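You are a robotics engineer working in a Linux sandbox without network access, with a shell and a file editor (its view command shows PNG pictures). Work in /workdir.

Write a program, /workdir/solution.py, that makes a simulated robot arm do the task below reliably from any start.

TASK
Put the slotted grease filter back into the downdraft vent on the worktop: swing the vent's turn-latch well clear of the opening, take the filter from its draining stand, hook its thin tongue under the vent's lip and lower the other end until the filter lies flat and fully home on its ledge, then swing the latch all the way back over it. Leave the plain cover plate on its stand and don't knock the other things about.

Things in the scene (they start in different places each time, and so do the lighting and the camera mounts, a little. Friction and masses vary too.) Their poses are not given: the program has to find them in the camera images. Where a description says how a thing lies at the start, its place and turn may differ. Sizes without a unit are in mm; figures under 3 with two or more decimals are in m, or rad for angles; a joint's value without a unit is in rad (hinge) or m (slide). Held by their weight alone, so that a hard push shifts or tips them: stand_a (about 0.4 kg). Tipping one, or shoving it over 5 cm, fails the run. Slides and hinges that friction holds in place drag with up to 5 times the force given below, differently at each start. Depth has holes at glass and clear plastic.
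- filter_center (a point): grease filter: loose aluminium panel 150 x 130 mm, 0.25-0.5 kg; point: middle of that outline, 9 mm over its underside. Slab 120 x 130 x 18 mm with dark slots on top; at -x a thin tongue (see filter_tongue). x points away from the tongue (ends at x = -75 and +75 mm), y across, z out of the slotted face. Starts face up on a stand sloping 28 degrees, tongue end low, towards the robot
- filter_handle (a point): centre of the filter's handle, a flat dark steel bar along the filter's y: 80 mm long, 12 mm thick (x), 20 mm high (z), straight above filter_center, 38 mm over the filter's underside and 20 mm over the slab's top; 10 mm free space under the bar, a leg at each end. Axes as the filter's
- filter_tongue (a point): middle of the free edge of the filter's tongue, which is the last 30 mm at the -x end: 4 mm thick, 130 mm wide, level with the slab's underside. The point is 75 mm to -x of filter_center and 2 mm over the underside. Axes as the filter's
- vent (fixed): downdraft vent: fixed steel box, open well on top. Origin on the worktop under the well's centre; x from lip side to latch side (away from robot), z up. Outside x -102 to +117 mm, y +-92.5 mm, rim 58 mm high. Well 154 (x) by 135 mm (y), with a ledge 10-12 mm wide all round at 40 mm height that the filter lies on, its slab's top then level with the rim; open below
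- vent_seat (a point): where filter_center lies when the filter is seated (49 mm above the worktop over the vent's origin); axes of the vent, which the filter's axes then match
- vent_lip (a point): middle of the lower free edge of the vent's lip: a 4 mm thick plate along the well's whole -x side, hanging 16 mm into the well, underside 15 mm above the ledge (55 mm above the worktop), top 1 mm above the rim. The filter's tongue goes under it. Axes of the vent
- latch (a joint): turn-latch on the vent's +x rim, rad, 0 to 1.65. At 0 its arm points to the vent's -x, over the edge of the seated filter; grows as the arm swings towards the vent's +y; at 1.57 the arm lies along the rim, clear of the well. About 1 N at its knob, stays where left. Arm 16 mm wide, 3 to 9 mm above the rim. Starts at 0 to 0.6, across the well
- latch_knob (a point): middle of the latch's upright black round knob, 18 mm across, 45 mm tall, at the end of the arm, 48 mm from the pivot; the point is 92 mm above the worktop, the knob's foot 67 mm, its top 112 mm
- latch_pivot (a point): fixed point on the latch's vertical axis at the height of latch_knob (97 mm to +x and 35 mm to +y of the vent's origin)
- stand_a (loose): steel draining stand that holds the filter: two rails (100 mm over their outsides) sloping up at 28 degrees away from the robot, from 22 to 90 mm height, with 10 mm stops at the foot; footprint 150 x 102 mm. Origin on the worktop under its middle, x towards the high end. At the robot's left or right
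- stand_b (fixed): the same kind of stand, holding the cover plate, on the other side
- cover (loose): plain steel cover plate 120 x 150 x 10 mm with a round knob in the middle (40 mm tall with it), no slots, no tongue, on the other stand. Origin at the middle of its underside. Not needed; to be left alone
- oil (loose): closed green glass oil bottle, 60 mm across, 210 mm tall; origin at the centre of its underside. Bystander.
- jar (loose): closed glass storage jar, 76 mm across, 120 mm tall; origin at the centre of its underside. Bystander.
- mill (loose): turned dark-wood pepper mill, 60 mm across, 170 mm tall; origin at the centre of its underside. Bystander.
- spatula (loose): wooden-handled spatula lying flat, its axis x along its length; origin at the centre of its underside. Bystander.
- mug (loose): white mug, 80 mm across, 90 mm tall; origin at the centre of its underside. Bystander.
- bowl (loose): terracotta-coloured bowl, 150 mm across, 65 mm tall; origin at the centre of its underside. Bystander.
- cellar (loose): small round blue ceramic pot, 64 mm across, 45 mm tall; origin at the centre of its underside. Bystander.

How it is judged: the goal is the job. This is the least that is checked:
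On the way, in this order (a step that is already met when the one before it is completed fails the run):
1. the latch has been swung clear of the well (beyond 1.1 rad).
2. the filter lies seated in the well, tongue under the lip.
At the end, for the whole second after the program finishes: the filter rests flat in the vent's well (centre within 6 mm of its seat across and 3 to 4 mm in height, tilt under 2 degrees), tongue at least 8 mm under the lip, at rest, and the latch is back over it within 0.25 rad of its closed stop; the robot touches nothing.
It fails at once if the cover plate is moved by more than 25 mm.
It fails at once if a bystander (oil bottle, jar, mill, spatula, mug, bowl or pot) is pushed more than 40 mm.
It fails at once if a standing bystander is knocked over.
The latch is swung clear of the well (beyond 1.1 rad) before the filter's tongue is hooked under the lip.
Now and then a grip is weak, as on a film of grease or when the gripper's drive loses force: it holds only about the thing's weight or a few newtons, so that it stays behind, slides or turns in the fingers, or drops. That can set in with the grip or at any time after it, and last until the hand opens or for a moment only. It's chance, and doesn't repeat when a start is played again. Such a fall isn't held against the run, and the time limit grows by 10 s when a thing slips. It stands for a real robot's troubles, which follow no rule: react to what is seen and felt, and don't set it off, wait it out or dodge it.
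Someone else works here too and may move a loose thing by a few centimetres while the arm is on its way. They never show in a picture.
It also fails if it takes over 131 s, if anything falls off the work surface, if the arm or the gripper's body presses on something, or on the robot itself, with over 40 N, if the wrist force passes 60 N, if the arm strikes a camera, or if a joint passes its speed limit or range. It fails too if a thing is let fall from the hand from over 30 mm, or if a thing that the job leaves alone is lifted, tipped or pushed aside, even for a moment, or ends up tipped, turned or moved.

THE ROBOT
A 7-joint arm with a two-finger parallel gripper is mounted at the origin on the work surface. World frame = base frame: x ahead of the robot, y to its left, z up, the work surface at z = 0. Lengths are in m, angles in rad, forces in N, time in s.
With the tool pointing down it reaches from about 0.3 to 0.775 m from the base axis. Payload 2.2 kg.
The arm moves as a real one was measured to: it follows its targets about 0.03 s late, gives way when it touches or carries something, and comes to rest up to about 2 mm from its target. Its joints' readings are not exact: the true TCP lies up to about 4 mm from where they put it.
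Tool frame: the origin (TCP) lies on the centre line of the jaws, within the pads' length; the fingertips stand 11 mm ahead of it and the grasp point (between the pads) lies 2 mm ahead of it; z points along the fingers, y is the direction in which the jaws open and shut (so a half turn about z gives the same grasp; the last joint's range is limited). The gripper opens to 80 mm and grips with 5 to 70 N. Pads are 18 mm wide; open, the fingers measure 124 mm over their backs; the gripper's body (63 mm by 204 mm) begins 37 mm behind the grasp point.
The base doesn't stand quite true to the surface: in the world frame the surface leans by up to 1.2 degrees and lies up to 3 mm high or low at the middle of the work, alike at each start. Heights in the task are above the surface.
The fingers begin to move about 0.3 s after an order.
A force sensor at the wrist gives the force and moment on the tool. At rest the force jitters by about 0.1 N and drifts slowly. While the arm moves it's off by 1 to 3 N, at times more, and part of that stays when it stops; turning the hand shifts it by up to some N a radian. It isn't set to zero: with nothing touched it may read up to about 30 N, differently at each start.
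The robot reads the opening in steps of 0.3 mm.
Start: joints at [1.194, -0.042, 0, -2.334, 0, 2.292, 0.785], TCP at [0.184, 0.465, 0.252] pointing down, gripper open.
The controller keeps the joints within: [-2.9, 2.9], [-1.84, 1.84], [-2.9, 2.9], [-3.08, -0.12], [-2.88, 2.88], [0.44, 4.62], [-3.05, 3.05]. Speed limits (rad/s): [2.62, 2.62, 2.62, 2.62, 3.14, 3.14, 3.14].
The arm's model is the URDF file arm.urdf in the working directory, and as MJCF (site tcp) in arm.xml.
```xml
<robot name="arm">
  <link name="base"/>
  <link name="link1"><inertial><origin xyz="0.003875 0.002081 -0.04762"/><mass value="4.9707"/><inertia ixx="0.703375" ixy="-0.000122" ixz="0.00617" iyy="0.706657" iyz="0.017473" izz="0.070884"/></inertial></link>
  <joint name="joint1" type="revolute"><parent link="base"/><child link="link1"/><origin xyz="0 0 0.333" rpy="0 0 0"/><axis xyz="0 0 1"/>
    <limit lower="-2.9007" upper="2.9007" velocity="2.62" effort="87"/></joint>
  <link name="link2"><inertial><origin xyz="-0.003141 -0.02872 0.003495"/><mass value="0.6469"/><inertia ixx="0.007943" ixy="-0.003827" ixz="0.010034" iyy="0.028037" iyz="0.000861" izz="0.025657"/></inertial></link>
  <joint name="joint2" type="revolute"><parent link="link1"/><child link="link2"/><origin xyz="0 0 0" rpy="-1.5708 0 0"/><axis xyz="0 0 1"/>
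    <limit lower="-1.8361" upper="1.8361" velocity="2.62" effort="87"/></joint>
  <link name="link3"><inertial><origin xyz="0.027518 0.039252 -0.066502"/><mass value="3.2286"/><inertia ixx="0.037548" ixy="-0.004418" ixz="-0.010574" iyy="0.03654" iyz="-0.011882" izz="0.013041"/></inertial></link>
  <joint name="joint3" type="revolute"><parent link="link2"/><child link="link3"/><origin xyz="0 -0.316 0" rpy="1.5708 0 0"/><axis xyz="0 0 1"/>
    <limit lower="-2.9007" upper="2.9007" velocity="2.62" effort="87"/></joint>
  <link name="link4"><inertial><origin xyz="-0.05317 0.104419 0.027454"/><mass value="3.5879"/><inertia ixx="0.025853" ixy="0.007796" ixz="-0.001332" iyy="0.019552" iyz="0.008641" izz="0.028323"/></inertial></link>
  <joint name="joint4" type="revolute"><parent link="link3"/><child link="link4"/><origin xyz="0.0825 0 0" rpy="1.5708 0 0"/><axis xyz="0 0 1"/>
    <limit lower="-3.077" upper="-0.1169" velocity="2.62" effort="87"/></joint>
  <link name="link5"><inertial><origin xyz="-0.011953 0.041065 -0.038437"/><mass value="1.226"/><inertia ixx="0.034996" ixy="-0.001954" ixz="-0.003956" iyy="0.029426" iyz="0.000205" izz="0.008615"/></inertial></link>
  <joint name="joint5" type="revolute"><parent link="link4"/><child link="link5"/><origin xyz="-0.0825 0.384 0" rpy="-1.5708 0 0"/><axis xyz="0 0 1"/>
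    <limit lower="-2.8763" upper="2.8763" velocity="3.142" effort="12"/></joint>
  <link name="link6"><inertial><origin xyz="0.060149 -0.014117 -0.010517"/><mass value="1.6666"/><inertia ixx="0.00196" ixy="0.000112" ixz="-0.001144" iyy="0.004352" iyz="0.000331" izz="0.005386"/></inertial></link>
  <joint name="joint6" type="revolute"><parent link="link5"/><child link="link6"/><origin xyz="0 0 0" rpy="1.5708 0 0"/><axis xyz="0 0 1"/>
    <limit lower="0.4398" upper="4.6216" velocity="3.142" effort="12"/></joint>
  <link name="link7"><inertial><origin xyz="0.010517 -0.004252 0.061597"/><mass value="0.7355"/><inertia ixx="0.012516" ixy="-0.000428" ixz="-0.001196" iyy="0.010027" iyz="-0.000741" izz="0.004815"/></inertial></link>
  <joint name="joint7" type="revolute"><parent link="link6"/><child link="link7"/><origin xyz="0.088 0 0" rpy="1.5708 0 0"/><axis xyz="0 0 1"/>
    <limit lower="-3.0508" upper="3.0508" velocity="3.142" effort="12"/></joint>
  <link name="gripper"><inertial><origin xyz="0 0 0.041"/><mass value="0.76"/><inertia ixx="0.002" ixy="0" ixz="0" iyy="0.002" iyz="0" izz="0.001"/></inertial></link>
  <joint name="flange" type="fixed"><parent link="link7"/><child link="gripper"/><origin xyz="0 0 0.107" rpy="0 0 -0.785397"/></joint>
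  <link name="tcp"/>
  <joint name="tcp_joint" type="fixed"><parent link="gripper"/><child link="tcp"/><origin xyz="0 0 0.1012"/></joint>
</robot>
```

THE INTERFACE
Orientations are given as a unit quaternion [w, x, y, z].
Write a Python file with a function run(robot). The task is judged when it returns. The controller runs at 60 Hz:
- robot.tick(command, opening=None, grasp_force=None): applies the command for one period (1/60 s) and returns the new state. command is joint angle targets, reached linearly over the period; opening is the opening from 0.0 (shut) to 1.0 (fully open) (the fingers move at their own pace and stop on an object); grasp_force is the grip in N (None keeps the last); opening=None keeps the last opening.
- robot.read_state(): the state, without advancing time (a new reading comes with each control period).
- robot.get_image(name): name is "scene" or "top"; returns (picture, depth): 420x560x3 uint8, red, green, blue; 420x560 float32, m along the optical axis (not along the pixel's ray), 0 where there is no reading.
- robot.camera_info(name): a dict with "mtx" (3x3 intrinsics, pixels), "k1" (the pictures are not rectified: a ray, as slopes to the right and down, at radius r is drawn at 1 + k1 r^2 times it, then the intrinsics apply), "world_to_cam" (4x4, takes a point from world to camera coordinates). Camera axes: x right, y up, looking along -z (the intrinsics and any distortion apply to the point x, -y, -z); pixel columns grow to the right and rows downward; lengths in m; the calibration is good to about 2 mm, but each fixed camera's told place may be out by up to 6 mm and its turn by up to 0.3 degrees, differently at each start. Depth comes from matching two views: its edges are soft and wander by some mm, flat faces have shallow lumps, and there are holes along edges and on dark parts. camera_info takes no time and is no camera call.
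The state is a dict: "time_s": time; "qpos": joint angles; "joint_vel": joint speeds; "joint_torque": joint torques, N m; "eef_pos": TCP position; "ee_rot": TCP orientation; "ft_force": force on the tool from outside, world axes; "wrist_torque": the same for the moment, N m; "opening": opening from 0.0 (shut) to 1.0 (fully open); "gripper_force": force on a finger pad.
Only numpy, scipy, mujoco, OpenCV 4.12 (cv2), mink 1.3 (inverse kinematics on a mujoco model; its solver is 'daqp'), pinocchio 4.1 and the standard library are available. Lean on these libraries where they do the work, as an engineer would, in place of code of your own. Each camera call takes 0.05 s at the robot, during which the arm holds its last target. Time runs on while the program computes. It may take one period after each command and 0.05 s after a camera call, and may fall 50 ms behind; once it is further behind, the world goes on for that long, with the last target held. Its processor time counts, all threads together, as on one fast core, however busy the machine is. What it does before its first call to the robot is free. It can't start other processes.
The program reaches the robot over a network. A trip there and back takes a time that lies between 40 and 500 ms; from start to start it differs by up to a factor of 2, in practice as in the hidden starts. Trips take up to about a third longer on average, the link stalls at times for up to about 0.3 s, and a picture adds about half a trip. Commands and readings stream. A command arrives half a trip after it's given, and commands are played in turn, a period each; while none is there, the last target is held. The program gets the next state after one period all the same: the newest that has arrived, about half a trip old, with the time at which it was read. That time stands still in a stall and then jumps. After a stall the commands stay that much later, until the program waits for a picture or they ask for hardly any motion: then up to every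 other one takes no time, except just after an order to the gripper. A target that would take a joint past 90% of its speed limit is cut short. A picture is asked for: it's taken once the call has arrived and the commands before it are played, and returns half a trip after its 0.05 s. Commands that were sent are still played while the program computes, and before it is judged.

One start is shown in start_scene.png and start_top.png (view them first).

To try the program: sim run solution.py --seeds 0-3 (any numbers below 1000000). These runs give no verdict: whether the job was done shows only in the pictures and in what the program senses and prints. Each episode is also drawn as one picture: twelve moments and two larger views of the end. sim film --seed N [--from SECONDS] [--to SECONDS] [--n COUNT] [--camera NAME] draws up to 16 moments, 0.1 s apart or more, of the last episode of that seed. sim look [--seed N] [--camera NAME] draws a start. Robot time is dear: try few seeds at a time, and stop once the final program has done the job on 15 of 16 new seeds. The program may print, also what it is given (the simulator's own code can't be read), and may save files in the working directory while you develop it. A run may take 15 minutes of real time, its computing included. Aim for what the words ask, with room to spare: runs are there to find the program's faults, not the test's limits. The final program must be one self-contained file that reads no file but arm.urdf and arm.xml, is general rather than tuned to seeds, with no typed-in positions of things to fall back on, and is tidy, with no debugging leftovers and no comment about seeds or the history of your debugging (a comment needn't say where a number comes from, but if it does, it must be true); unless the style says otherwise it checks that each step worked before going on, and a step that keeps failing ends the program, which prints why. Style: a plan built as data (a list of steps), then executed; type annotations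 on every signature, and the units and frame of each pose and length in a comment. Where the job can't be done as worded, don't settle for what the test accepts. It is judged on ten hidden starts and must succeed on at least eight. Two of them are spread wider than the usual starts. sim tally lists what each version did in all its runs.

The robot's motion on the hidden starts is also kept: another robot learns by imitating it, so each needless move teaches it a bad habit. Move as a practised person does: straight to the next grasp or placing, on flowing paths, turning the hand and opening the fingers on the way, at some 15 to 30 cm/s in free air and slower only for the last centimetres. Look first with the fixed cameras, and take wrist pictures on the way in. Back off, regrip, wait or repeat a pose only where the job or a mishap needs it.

View /workdir/start_scene.png

View /workdir/start_top.png

```bash
cd /workdir; ls -la; cat arm.xml; sim --help; nproc; python -V
```

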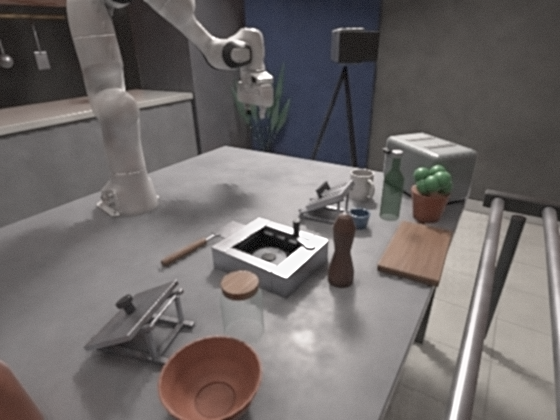

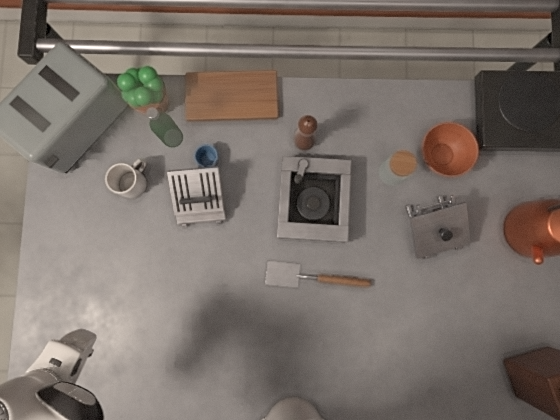

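```text
total 628
drwxr-xr-x  3 agent agent   4096 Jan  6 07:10 .
drwxr-xr-x 23 root  root    4096 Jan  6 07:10 ..
-rw-r--r--  1 agent agent   3568 Jan  1  1970 arm.urdf
-rw-r--r--  1 agent agent   2539 Jan  1  1970 arm.xml
drwxr-xr-x  2 agent agent   4096 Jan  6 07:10 pics
-rw-r--r--  1 agent agent 316126 Jan  1  1970 start_scene.png
-rw-r--r--  1 agent agent 302386 Jan  1  1970 start_top.png
<mujoco model="arm">
  <compiler angle="radian" eulerseq="XYZ"/>
  <worldbody>
    <body name="link1" pos="0 0 0.333" euler="0 0 0">
      <joint name="joint1" axis="0 0 1" range="-2.9007 2.9007" armature="0.123"/>
      <inertial pos="0.003875 0.002081 -0.04762" mass="4.9707" fullinertia="0.703375 0.706657 0.070884 -0.000122 0.00617 0.017473"/>
      <body name="link2" pos="0 0 0" euler="-1.5708 0 0">
        <joint name="joint2" axis="0 0 1" range="-1.8361 1.8361" armature="0.0255"/>
        <inertial pos="-0.003141 -0.02872 0.003495" mass="0.6469" fullinertia="0.007943 0.028037 0.025657 -0.003827 0.010034 0.000861"/>
        <body name="link3" pos="0 -0.316 0" euler="1.5708 0 0">
          <joint name="joint3" axis="0 0 1" range="-2.9007 2.9007" armature="0.111"/>
          <inertial pos="0.027518 0.039252 -0.066502" mass="3.2286" fullinertia="0.037548 0.03654 0.013041 -0.004418 -0.010574 -0.011882"/>
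          <body name="link4" pos="0.0825 0 0" euler="1.5708 0 0">
            <joint name="joint4" axis="0 0 1" range="-3.077 -0.1169" armature="0.152"/>
            <inertial pos="-0.05317 0.104419 0.027454" mass="3.5879" fullinertia="0.025853 0.019552 0.028323 0.007796 -0.001332 0.008641"/>
            <body name="link5" pos="-0.0825 0.384 0" euler="-1.5708 0 0">
              <joint name="joint5" axis="0 0 1" range="-2.8763 2.8763" armature="0.0913"/>
              <inertial pos="-0.011953 0.041065 -0.038437" mass="1.226" fullinertia="0.034996 0.029426 0.008615 -0.001954 -0.003956 0.000205"/>
              <body name="link6" pos="0 0 0" euler="1.5708 0 0">
                <joint name="joint6" axis="0 0 1" range="0.4398 4.6216" armature="0.111"/>
                <inertial pos="0.060149 -0.014117 -0.010517" mass="1.6666" fullinertia="0.00196 0.004352 0.005386 0.000112 -0.001144 0.000331"/>
                <body name="link7" pos="0.088 0 0" euler="1.5708 0 0">
                  <joint name="joint7" axis="0 0 1" range="-3.0508 3.0508" armature="0.0353"/>
                  <inertial pos="0.010517 -0.004252 0.061597" mass="0.7355" fullinertia="0.012516 0.010027 0.004815 -0.000428 -0.001196 -0.000741"/>
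                  <body name="gripper" pos="0 0 0.107" euler="0 0 -0.785397">
                    <inertial pos="0 0 0.041" mass="0.76" diaginertia="0.002 0.002 0.001"/>
                    <site name="tcp" pos="0 0 0.1012"/>
                  </body>
                </body>
              </body>
            </body>
          </body>
        </body>
      </body>
    </body>
  </worldbody>
</mujoco>usage: sim [-h] {run,look,film,tally} ...

positional arguments:
  {run,look,film,tally}

options:
  -h, --help            show this help message and exit
4
Python 3.13.15
```

```bash
cd /workdir; for c in run look film tally; do sim $c --help; done; ls pics; python -c "import matplotlib; print(matplotlib.__version__)"; pip list 2>/dev/null
```

```text
usage: sim run [-h] [--seeds SEEDS] [--film] program

positional arguments:
  program

options:
  -h, --help     show this help message and exit
  --seeds SEEDS
  --film
usage: sim look [-h] [--seed SEED] [--camera CAMERA]

options:
  -h, --help       show this help message and exit
  --seed SEED
  --camera CAMERA
usage: sim film [-h] [--seed SEED] [--from START] [--to STOP] [--n N]
                [--camera CAMERA]

options:
  -h, --help       show this help message and exit
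  --seed SEED
  --from START
  --to STOP
  --n N
  --camera CAMERA
usage: sim tally [-h] [program]

positional arguments:
  program

options:
  -h, --help  show this help message and exit
Traceback (most recent call last):
  File "<string>", line 1, in <module>
    import matplotlib; print(matplotlib.__version__)
    ^^^^^^^^^^^^^^^^^
ModuleNotFoundError: No module named 'matplotlib'
```

```bash
cd /workdir; mkdir -p data dev; cat > dev/capture.py <<'E'
import numpy as np, pickle, time, os
def run(robot):
    d={}
    s=robot.read_state(); print(s)
    for n in ("top","scene"):
        d[n]=[]
        for k in range(3):
            d[n].append(robot.get_image(n)); print(n, robot.read_state()["time_s"])
        d[n+"_info"]=robot.camera_info(n)
    d["state"]=s
    print(d["top_info"],d["scene_info"])
    pickle.dump(d,open("data/cap_%d.pkl"%time.time_ns(),"wb"))
E
time sim run dev/capture.py --seeds 0-1; ls data pics
```

```text
seed 0: ran (5.83 s)
  peaks (forces smoothed over 0.04 s; joint_speed as a share of its limit): {'wrist_N': 0.04, 'joint_speed': 0.0}
  printed:
    {'time_s': 0.0, 'qpos': array([ 1.19387751e+00, -4.27716379e-02,  1.43162031e-04, -2.33611760e+00,
           -6.58077172e-06,  2.29220674e+00,  7.85442585e-01]), 'joint_vel': array([-1.18484794e-03, -5.69187426e-04, -9.56283011e-04, -8.91314101e-05,
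            6.16897427e-04,  2.24860279e-03,  1.38757990e-04]), 'joint_torque': array([-2.17454395e-01, -2.65045018e+01, -1.89313750e-01,  2.14749828e+01,
            4.73764834e-01,  2.49814153e+00, -1.93161386e-02]), 'eef_pos': array([0.1836982 , 0.46425764, 0.25188458]), 'ee_rot': array([ 3.24805872e-04,  8.27031509e-01,  5.62155280e-01, -4.67966491e-04]), 'ft_force': array([ 3.07499097,  5.83162138, -9.7629572 ]), 'wrist_torque': array([ 0.14248698, -0.18287472, -0.06565887]), 'gripper_force': 0.0, 'opening': 1.0010683229813664}
    top 0.525
    top 1.35
    top 2.0333
    scene 2.7583
    scene 3.5417
    scene 4.2917
    {'mtx': array([[444.36016529,   0.        , 280.75811177],
           [  0.        , 444.36016529, 204.78448472],
           [  0.        ,   0.        ,   1.        ]]), 'k1': 0.025693071367494578, 'world_to_cam': array([[ 0.01104653, -0.99992675,  0.00494571,  0.02605347],
           [ 0.99287897,  0.0115551 ,  0.11856576, -0.55704117],
           [-0.11861422,  0.00360075,  0.99293389, -1.16994497],
           [ 0.        ,  0.        ,  0.        ,  1.        ]])} {'mtx': array([[347.23476022,   0.        , 280.73873092],
           [  0.        , 347.23476022, 217.34919493],
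           [  0.        ,   0.        ,   1.        ]]), 'k1': -0.032349325747963016, 'world_to_cam': array([[ 0.81907647,  0.57366333, -0.00491139, -0.46051378],
           [-0.26569457,  0.38691851,  0.88300649,  0.0672041 ],
           [ 0.50844876, -0.7219449 ,  0.46933508, -1.2138523 ],
           [ 0.        ,  0.        ,  0.        ,  1.        ]])}
seed 1: ran (5.71 s)
  peaks (forces smoothed over 0.04 s; joint_speed as a share of its limit): {'wrist_N': 0.04, 'joint_speed': 0.0}
  printed:
    {'time_s': 0.0, 'qpos': array([ 1.19390480e+00, -4.27466195e-02,  1.05090951e-04, -2.33614478e+00,
            1.13090066e-06,  2.29227894e+00,  7.85388626e-01]), 'joint_vel': array([-0.00101631, -0.00014116,  0.00124264,  0.00090794,  0.00076157,
            0.00137375,  0.00046896]), 'joint_torque': array([-2.08969252e-01, -2.64413643e+01, -1.58961243e-01,  2.15501410e+01,
            5.30006935e-01,  2.52239076e+00, -2.03047024e-02]), 'eef_pos': array([0.18370315, 0.46425798, 0.25186673]), 'ee_rot': array([ 3.16097060e-04,  8.27020797e-01,  5.62171049e-01, -4.61785097e-04]), 'ft_force': array([ 0.84673429, -5.6154323 , -2.51902087]), 'wrist_torque': array([-0.06020145,  0.01591268, -0.06716903]), 'gripper_force': 0.0, 'opening': 1.0010683229813664}
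    top 0.4833
    top 1.2667
    top 1.9917
    scene 2.7417
    scene 3.4667
    scene 4.1917
    {'mtx': array([[444.36016529,   0.        , 280.75811177],
           [  0.        , 444.36016529, 204.78448472],
           [  0.        ,   0.        ,   1.        ]]), 'k1': 0.025693071367494578, 'world_to_cam': array([[ 0.01446231, -0.99941553,  0.03097478,  0.01381356],
           [ 0.99232964,  0.01814959,  0.12228029, -0.55898223],
           [-0.122771  ,  0.02896873,  0.99201214, -1.15064927],
           [ 0.        ,  0.        ,  0.        ,  1.        ]])} {'mtx': array([[347.23476022,   0.        , 280.73873092],
           [  0.        , 347.23476022, 217.34919493],
           [  0.        ,   0.        ,   1.        ]]), 'k1': -0.032349325747963016, 'world_to_cam': array([[ 0.83863909,  0.54405287, -0.02628587, -0.48634002],
           [-0.25225825,  0.43071325,  0.86651709,  0.07659761],
           [ 0.48275278, -0.72006428,  0.4984548 , -1.17907506],
           [ 0.        ,  0.        ,  0.        ,  1.        ]])}
2 run
data:
cap_1799219492928317161.pkl
cap_1799219493259107921.pkl

pics:

real	0m6.575s
user	0m0.025s
sys	0m0.004s
```

```bash
cd /workdir; sed -i 's/range(3)/range(2)/; s/; print(s)//; s/; print(n, robot.*//; /print(d/d' dev/capture.py; sim run dev/capture.py --seeds 2-11 >/dev/null; i=0; for f in data/cap_*; do mv $f data/s$i.pkl; i=$((i+1)); done; ls data . pics
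cat > dev/v1.py <<'E'
import pickle,cv2,numpy as np
D=[pickle.load(open(f"data/s{i}.pkl","rb")) for i in range(12)]
for n in("top","scene"):
    im=[d[n][0][0][...,::-1] for d in D]
    cv2.imwrite(f"pics/all_{n}.png",np.vstack([np.hstack(im[i:i+3]) for i in range(0,12,3)]))
E
python dev/v1.py
```

View /workdir/pics/all_top.png

View /workdir/pics/all_scene.png

```text
.:
arm.urdf
arm.xml
data
dev
pics
start_scene.png
start_top.png

data:
s0.pkl
s1.pkl
s10.pkl
s11.pkl
s2.pkl
s3.pkl
s4.pkl
s5.pkl
s6.pkl
s7.pkl
s8.pkl
s9.pkl

pics:
```

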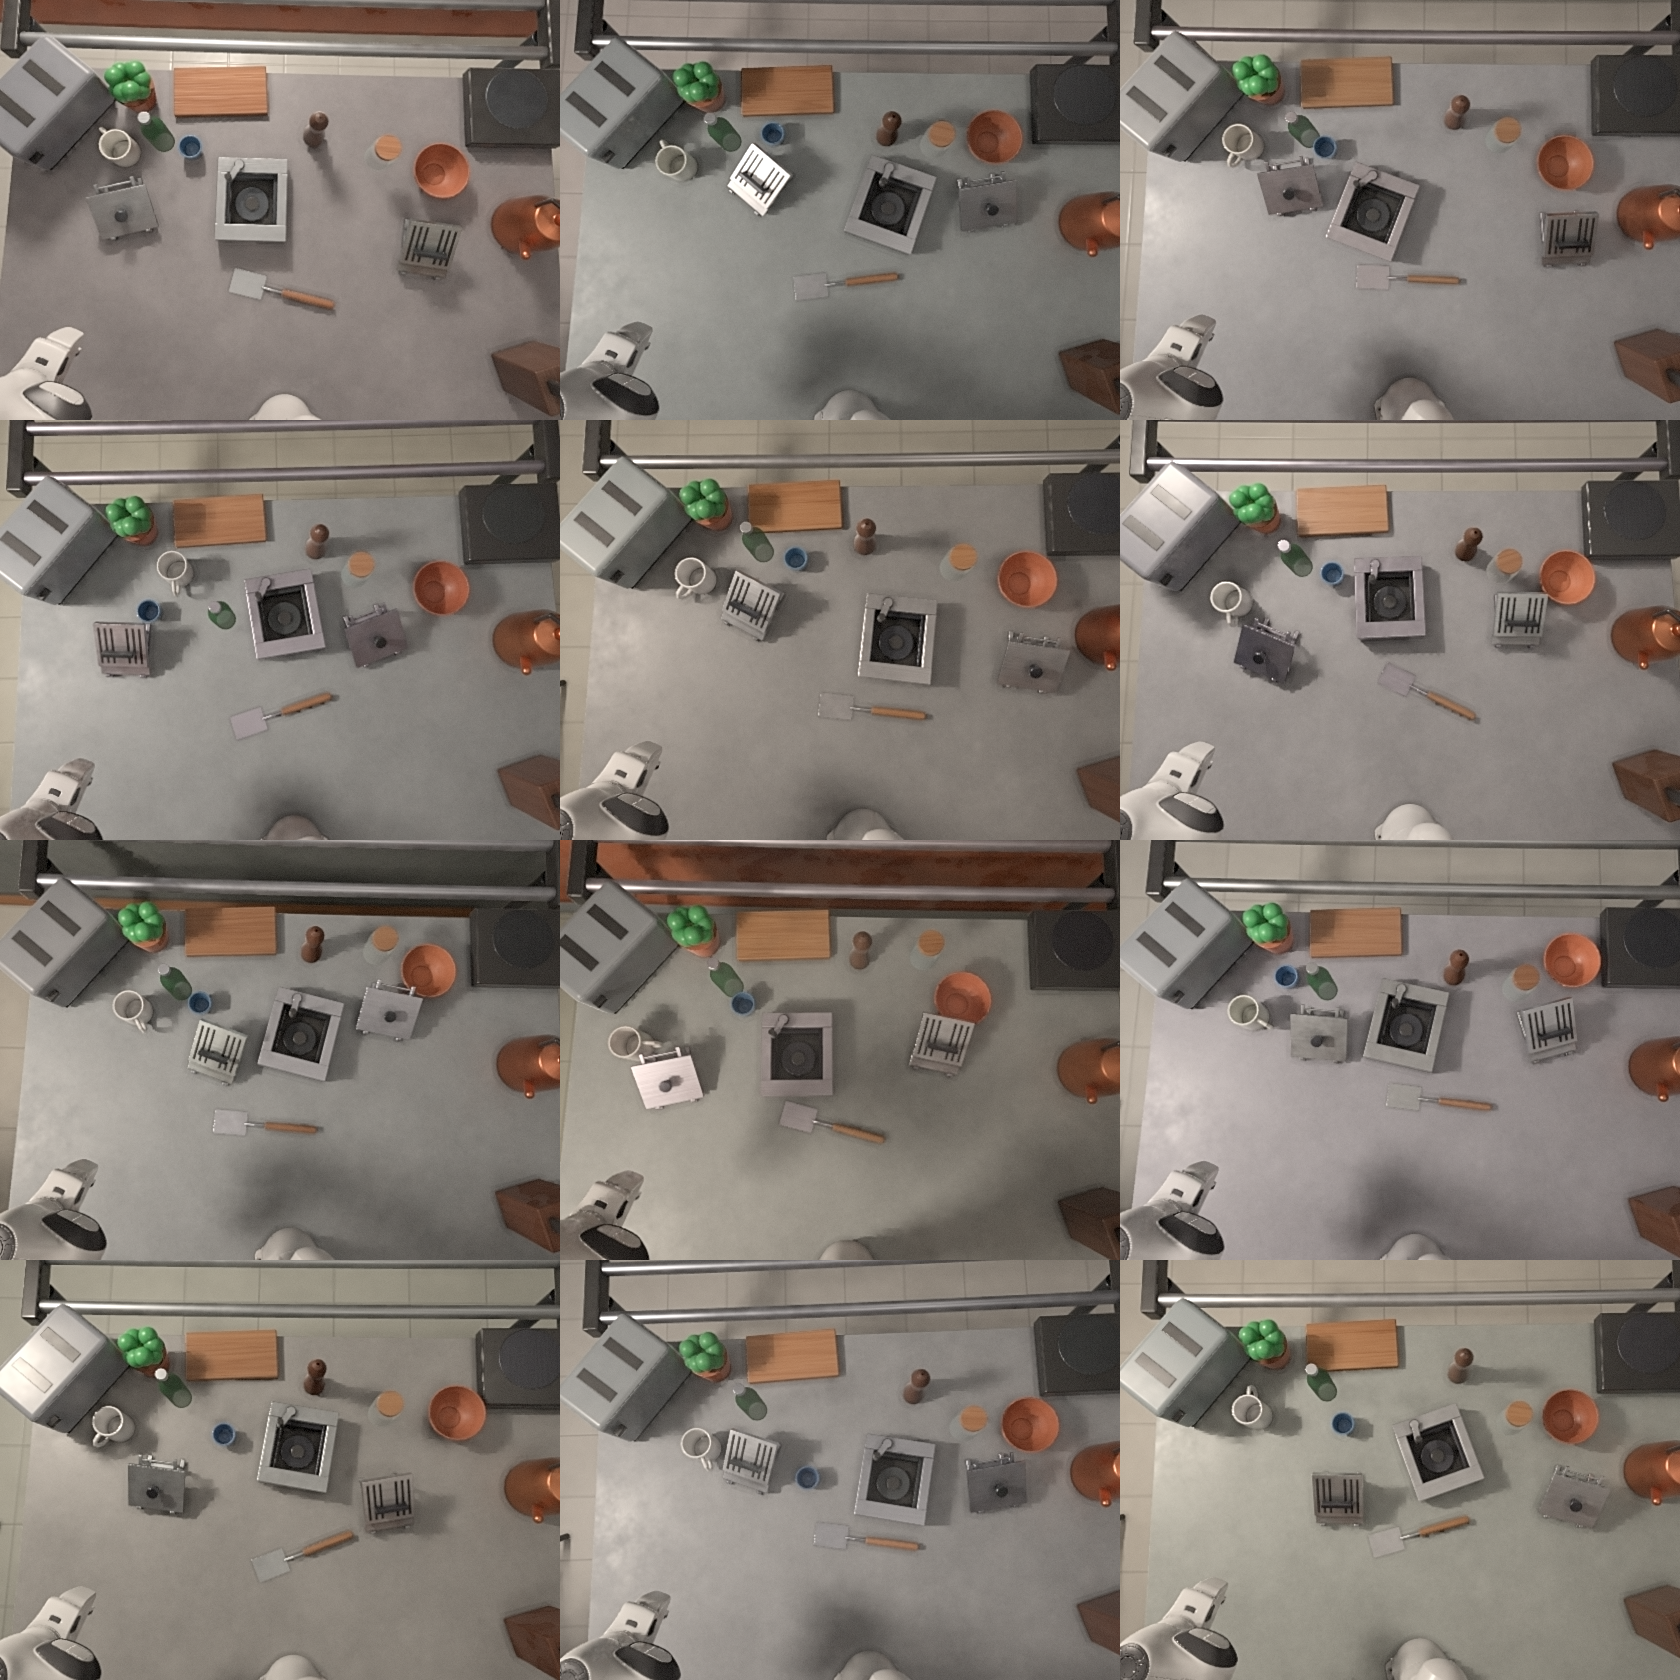

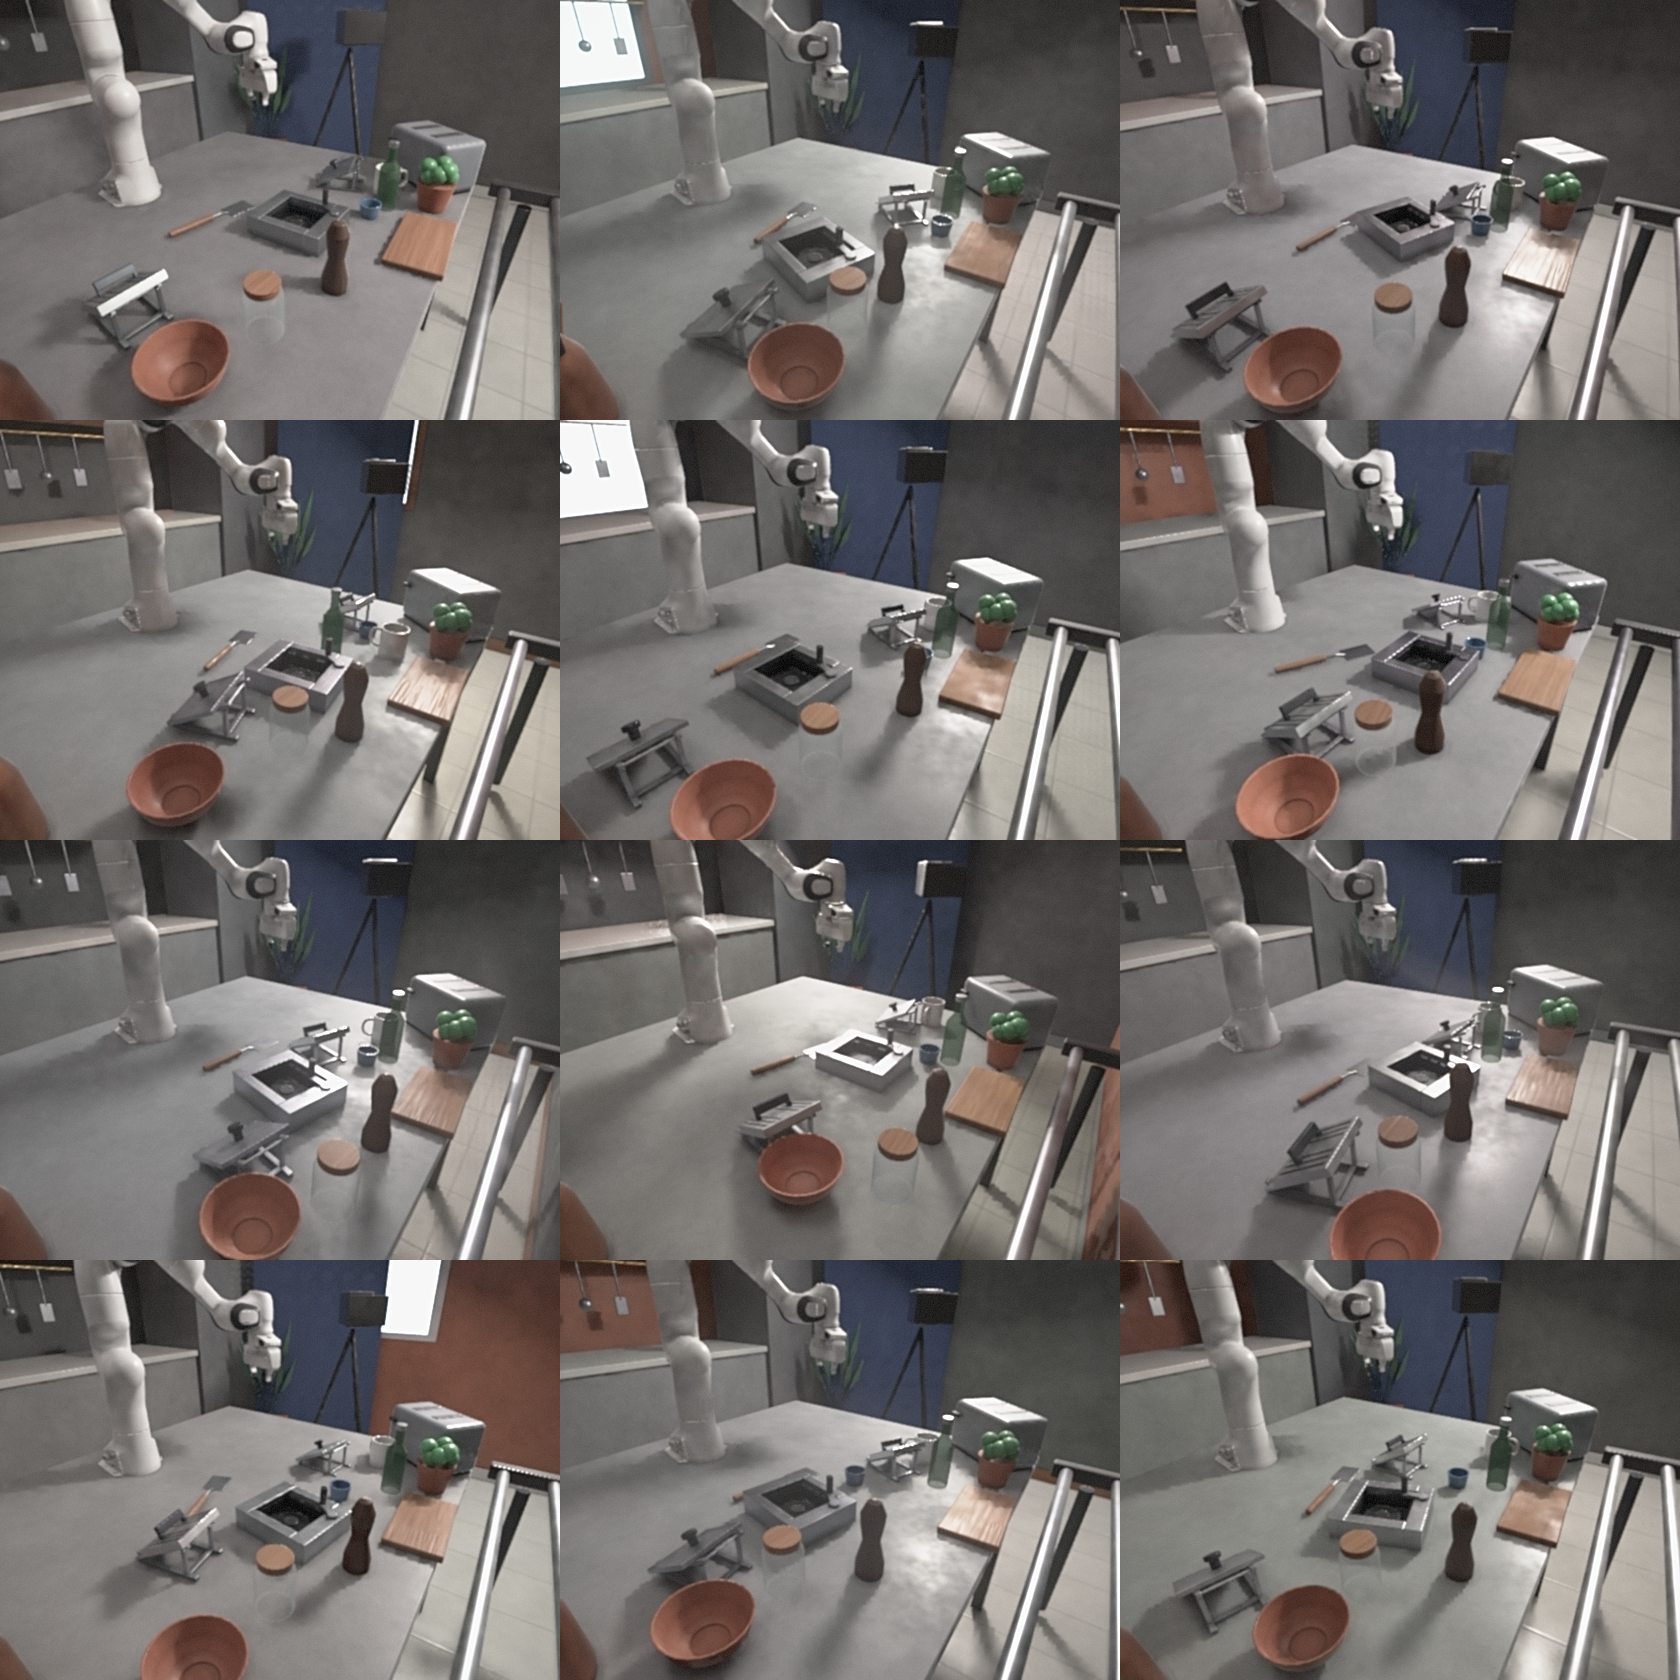

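```bash
cd /workdir; cat > dev/common.py <<'E'
import pickle,cv2,numpy as np
def load(i): return pickle.load(open(f"data/s{i}.pkl","rb"))
def cloud(depth,info):
    K=info["mtx"];v,u=np.mgrid[:420,:560]
    xd=(u-K[0,2])/K[0,0];yd=(v-K[1,2])/K[1,1];x,y=xd,yd
    for _ in range(6):
        s=1+info["k1"]*(x*x+y*y);x=xd/s;y=yd/s
    P=np.stack([x*depth,-y*depth,-depth],-1)
    T=np.linalg.inv(info["world_to_cam"])
    return P@T[:3,:3].T+T[:3,3]
E
cat > dev/v2.py <<'E'
from common import *
rows=[]
for i,(u0,v0) in [(0,(200,120)),(3,(80,130))]:
    d=load(i);rgb,dep=d["top"][0];P=cloud(dep,d["top_info"])
    print(np.linalg.inv(d["top_info"]["world_to_cam"])[:3,3],np.linalg.inv(d["scene_info"]["world_to_cam"])[:3,3])
    z=P[...,2];c=cv2.applyColorMap(np.clip((z+.02)/.16*255,0,255).astype(np.uint8),cv2.COLORMAP_TURBO);c[dep==0]=0
    dd=d["top"][1][1]-dep;m=(dep>0)&(d["top"][1][1]>0);print("temporal",np.median(abs(dd[m]))*1.48)
    t=(dep>0)&(abs(z)<.02)&(P[...,0]>.15)&(P[...,0]<.7)&(abs(P[...,1])<.5)
    A=np.c_[P[t][:,:2],np.ones(t.sum())];w=np.linalg.lstsq(A,z[t],rcond=None)[0];print(w,np.std(z[t]-A@w))
    f=lambda a:cv2.resize(a[v0:v0+170,u0:u0+280],None,fx=3.4,fy=3.4,interpolation=cv2.INTER_CUBIC)
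    rows.append(np.hstack([f(rgb[...,::-1]),f(c)]))
    r=z-(P[...,0]*w[0]+P[...,1]*w[1]+w[2]);c=cv2.applyColorMap(np.clip((r+.01)/.02*255,0,255).astype(np.uint8),cv2.COLORMAP_TURBO);c[dep==0]=0
    P=cloud(d["scene"][0][1],d["scene_info"]);r=P[...,2]-(P[...,0]*w[0]+P[...,1]*w[1]+w[2]);c2=cv2.applyColorMap(np.clip((r+.02)/.16*255,0,255).astype(np.uint8),cv2.COLORMAP_TURBO);c2[d["scene"][0][1]==0]=0
    rows.append(cv2.resize(np.hstack([c,c2]),(rows[0].shape[1],714)))
cv2.imwrite("pics/z.png",np.vstack(rows[:3]))
E
python dev/v2.py
```

View /workdir/pics/z.png

```text
[0.4132285  0.05728364 1.20938269] [ 0.9963879  -0.61740675  0.50855861]
temporal 0.0038588715
[-0.00197686 -0.00123328 -0.00268869] 0.004478472547741485
[0.43010884 0.0282303  1.23318278] [ 1.02517649 -0.62153415  0.49740557]
temporal 0.004026127
[-0.00187355 -0.00389147 -0.00204449] 0.0042948396493391544
```

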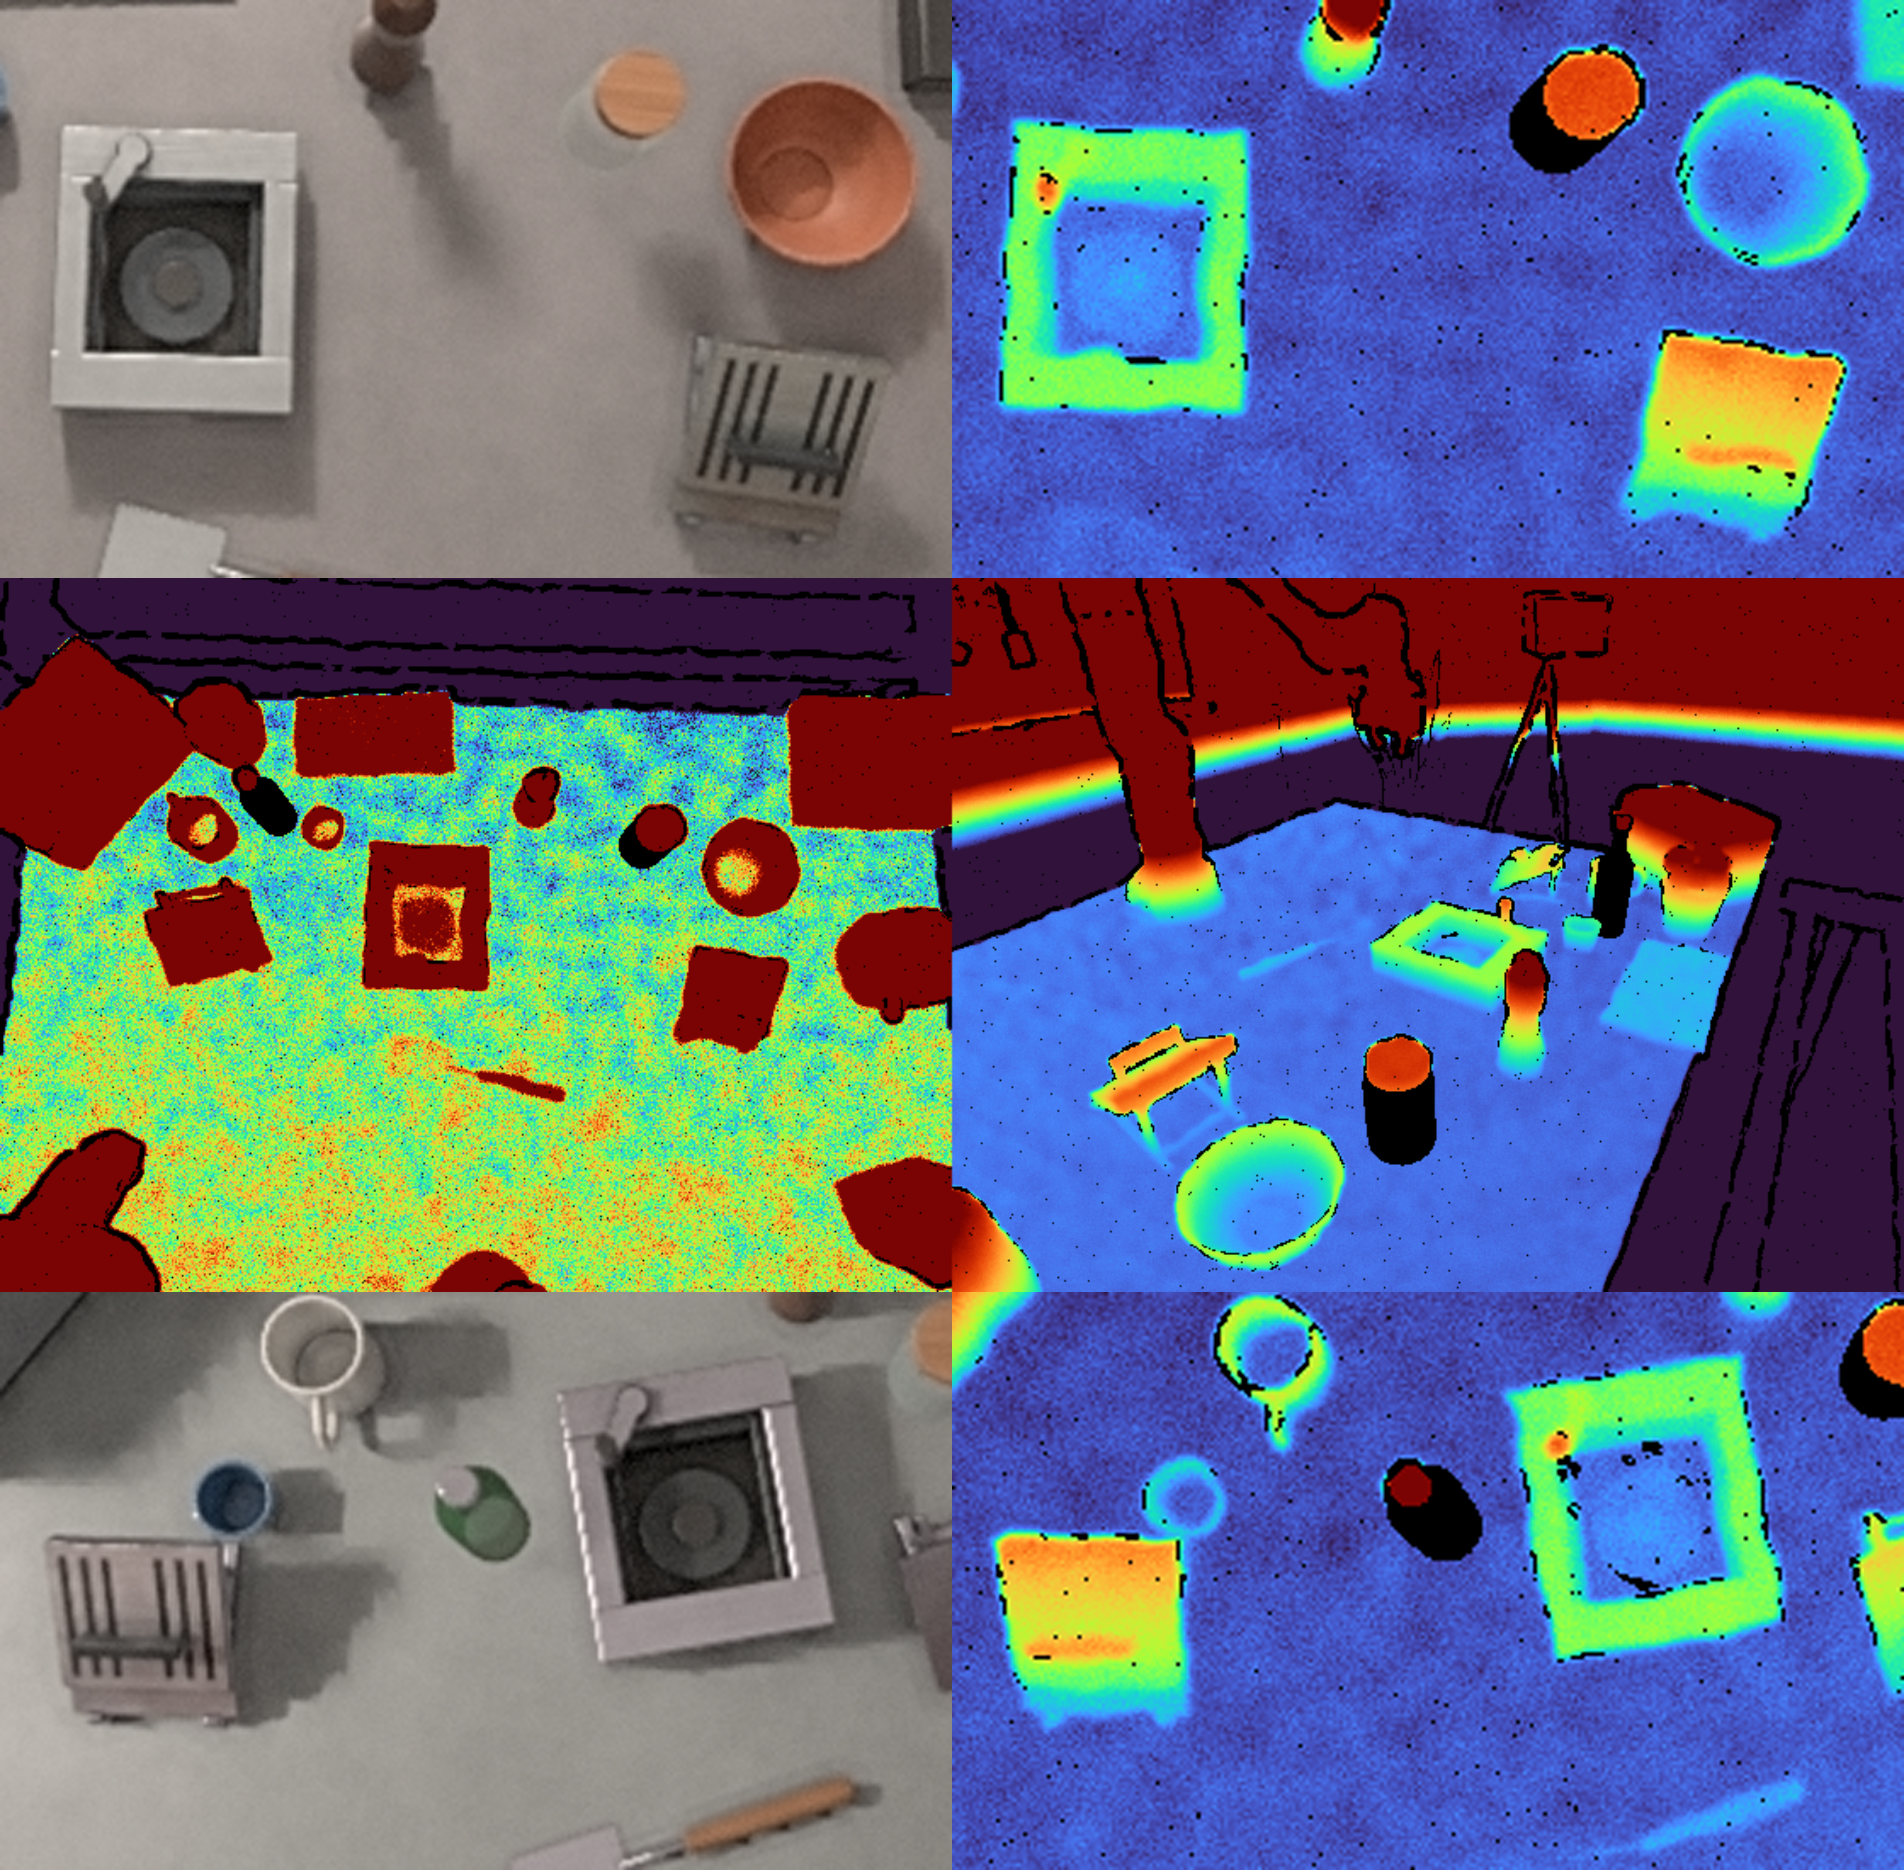

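```bash
cd /workdir; cat > dev/v3.py <<'E'
from common import *
acc={"top":[], "scene":[]}
for i in range(12):
    d=load(i);o=[]
    for n in("top","scene"):
      for k in range(2):
        rgb,dep=d[n][k];P=cloud(dep,d[n+"_info"]);z=P[...,2]
        t=(dep>0)&(abs(z)<.025)&(P[...,0]>.15)&(P[...,0]<.8)&(abs(P[...,1])<.5)
        Q=P[t];A=np.c_[Q[:,0]-.5,Q[:,1],np.ones(len(Q))];m=np.ones(len(Q),bool)
        for s in(.012,.008,.007,.007):
            w=np.linalg.lstsq(A[m],Q[m,2],rcond=None)[0];m=abs(Q[:,2]-A@w)<s
        o+=list(w*1000)
        r=z-((P[...,0]-.5)*w[0]+P[...,1]*w[1]+w[2]);r[(dep==0)|(abs(r)>.012)]=np.nan;acc[n].append(r)
    print(i,np.round(o,1))
import warnings;warnings.simplefilter("ignore")
col=lambda r:cv2.applyColorMap(np.clip((np.nan_to_num(r,nan=-1)+.005)/.01*255,0,255).astype(np.uint8),cv2.COLORMAP_TURBO)
def sm(r):
    m=np.isfinite(r);o=cv2.blur(np.nan_to_num(r),(7,7))/(cv2.blur(m*1.,(7,7))+1e-9);o[~m]=np.nan;return o
cv2.imwrite("pics/z.png",np.vstack([np.hstack([col(np.nanmean(acc[n],0)),col(sm(acc[n][0])),col(sm(acc[n][1]))]) for n in acc]))
E
python dev/v3.py; sim look --seed 0 --camera xx; sim look --seed 0 --camera top
```

View /workdir/pics/z.png

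```text
0 [-7.6 -1.  -5.2 -8.  -0.7 -5.1 -6.1 -4.  -2.2 -5.8 -4.1 -2.3]
1 [-9.2 -6.4  6.4 -8.9 -6.2  6.4 -6.8 -2.6  7.1 -7.4 -2.3  7.1]
2 [-8.9 -9.1 -0.5 -8.5 -9.  -0.6 -6.5 -7.8 -3.7 -6.8 -7.9 -3.8]
3 [ -7.8  -3.7  -4.4  -7.5  -4.   -4.3 -10.7  -5.9   2.9 -10.7  -6.1   2.9]
4 [-7.1 -4.2  2.9 -6.9 -4.3  3.  -9.3 -2.9  0.9 -9.2 -3.1  0.8]
5 [-7.3 -5.5 -1.7 -7.8 -5.5 -1.8 -7.8 -8.2 -0.4 -7.8 -8.4 -0.4]
6 [-7.7 -6.4  0.6 -7.7 -6.4  0.6 -2.7 -9.9 -3.  -2.9 -9.9 -3. ]
7 [-5.4 -8.3  2.9 -5.3 -8.1  3.  -6.  -3.8  2.9 -5.9 -4.   2.9]
8 [-2.9 -6.1 -4.7 -2.7 -5.9 -4.7 -9.4 -4.4  0.4 -9.2 -4.4  0.4]
9 [-6.1 -6.5 -3.7 -6.5 -6.4 -3.8 -6.8 -1.7  2.4 -6.8 -1.6  2.3]
10 [-11.2  -0.6  -0.6 -11.1  -0.4  -0.6  -6.2  -3.3   2.5  -5.6  -3.1   2.6]
11 [-10.6  -5.4  -0.9 -10.7  -5.1  -1.1 -10.4  -7.3  -1.1 -10.1  -6.9  -1. ]
picture: /workdir/pics/look_2.png
refused: cameras: scene, top
```

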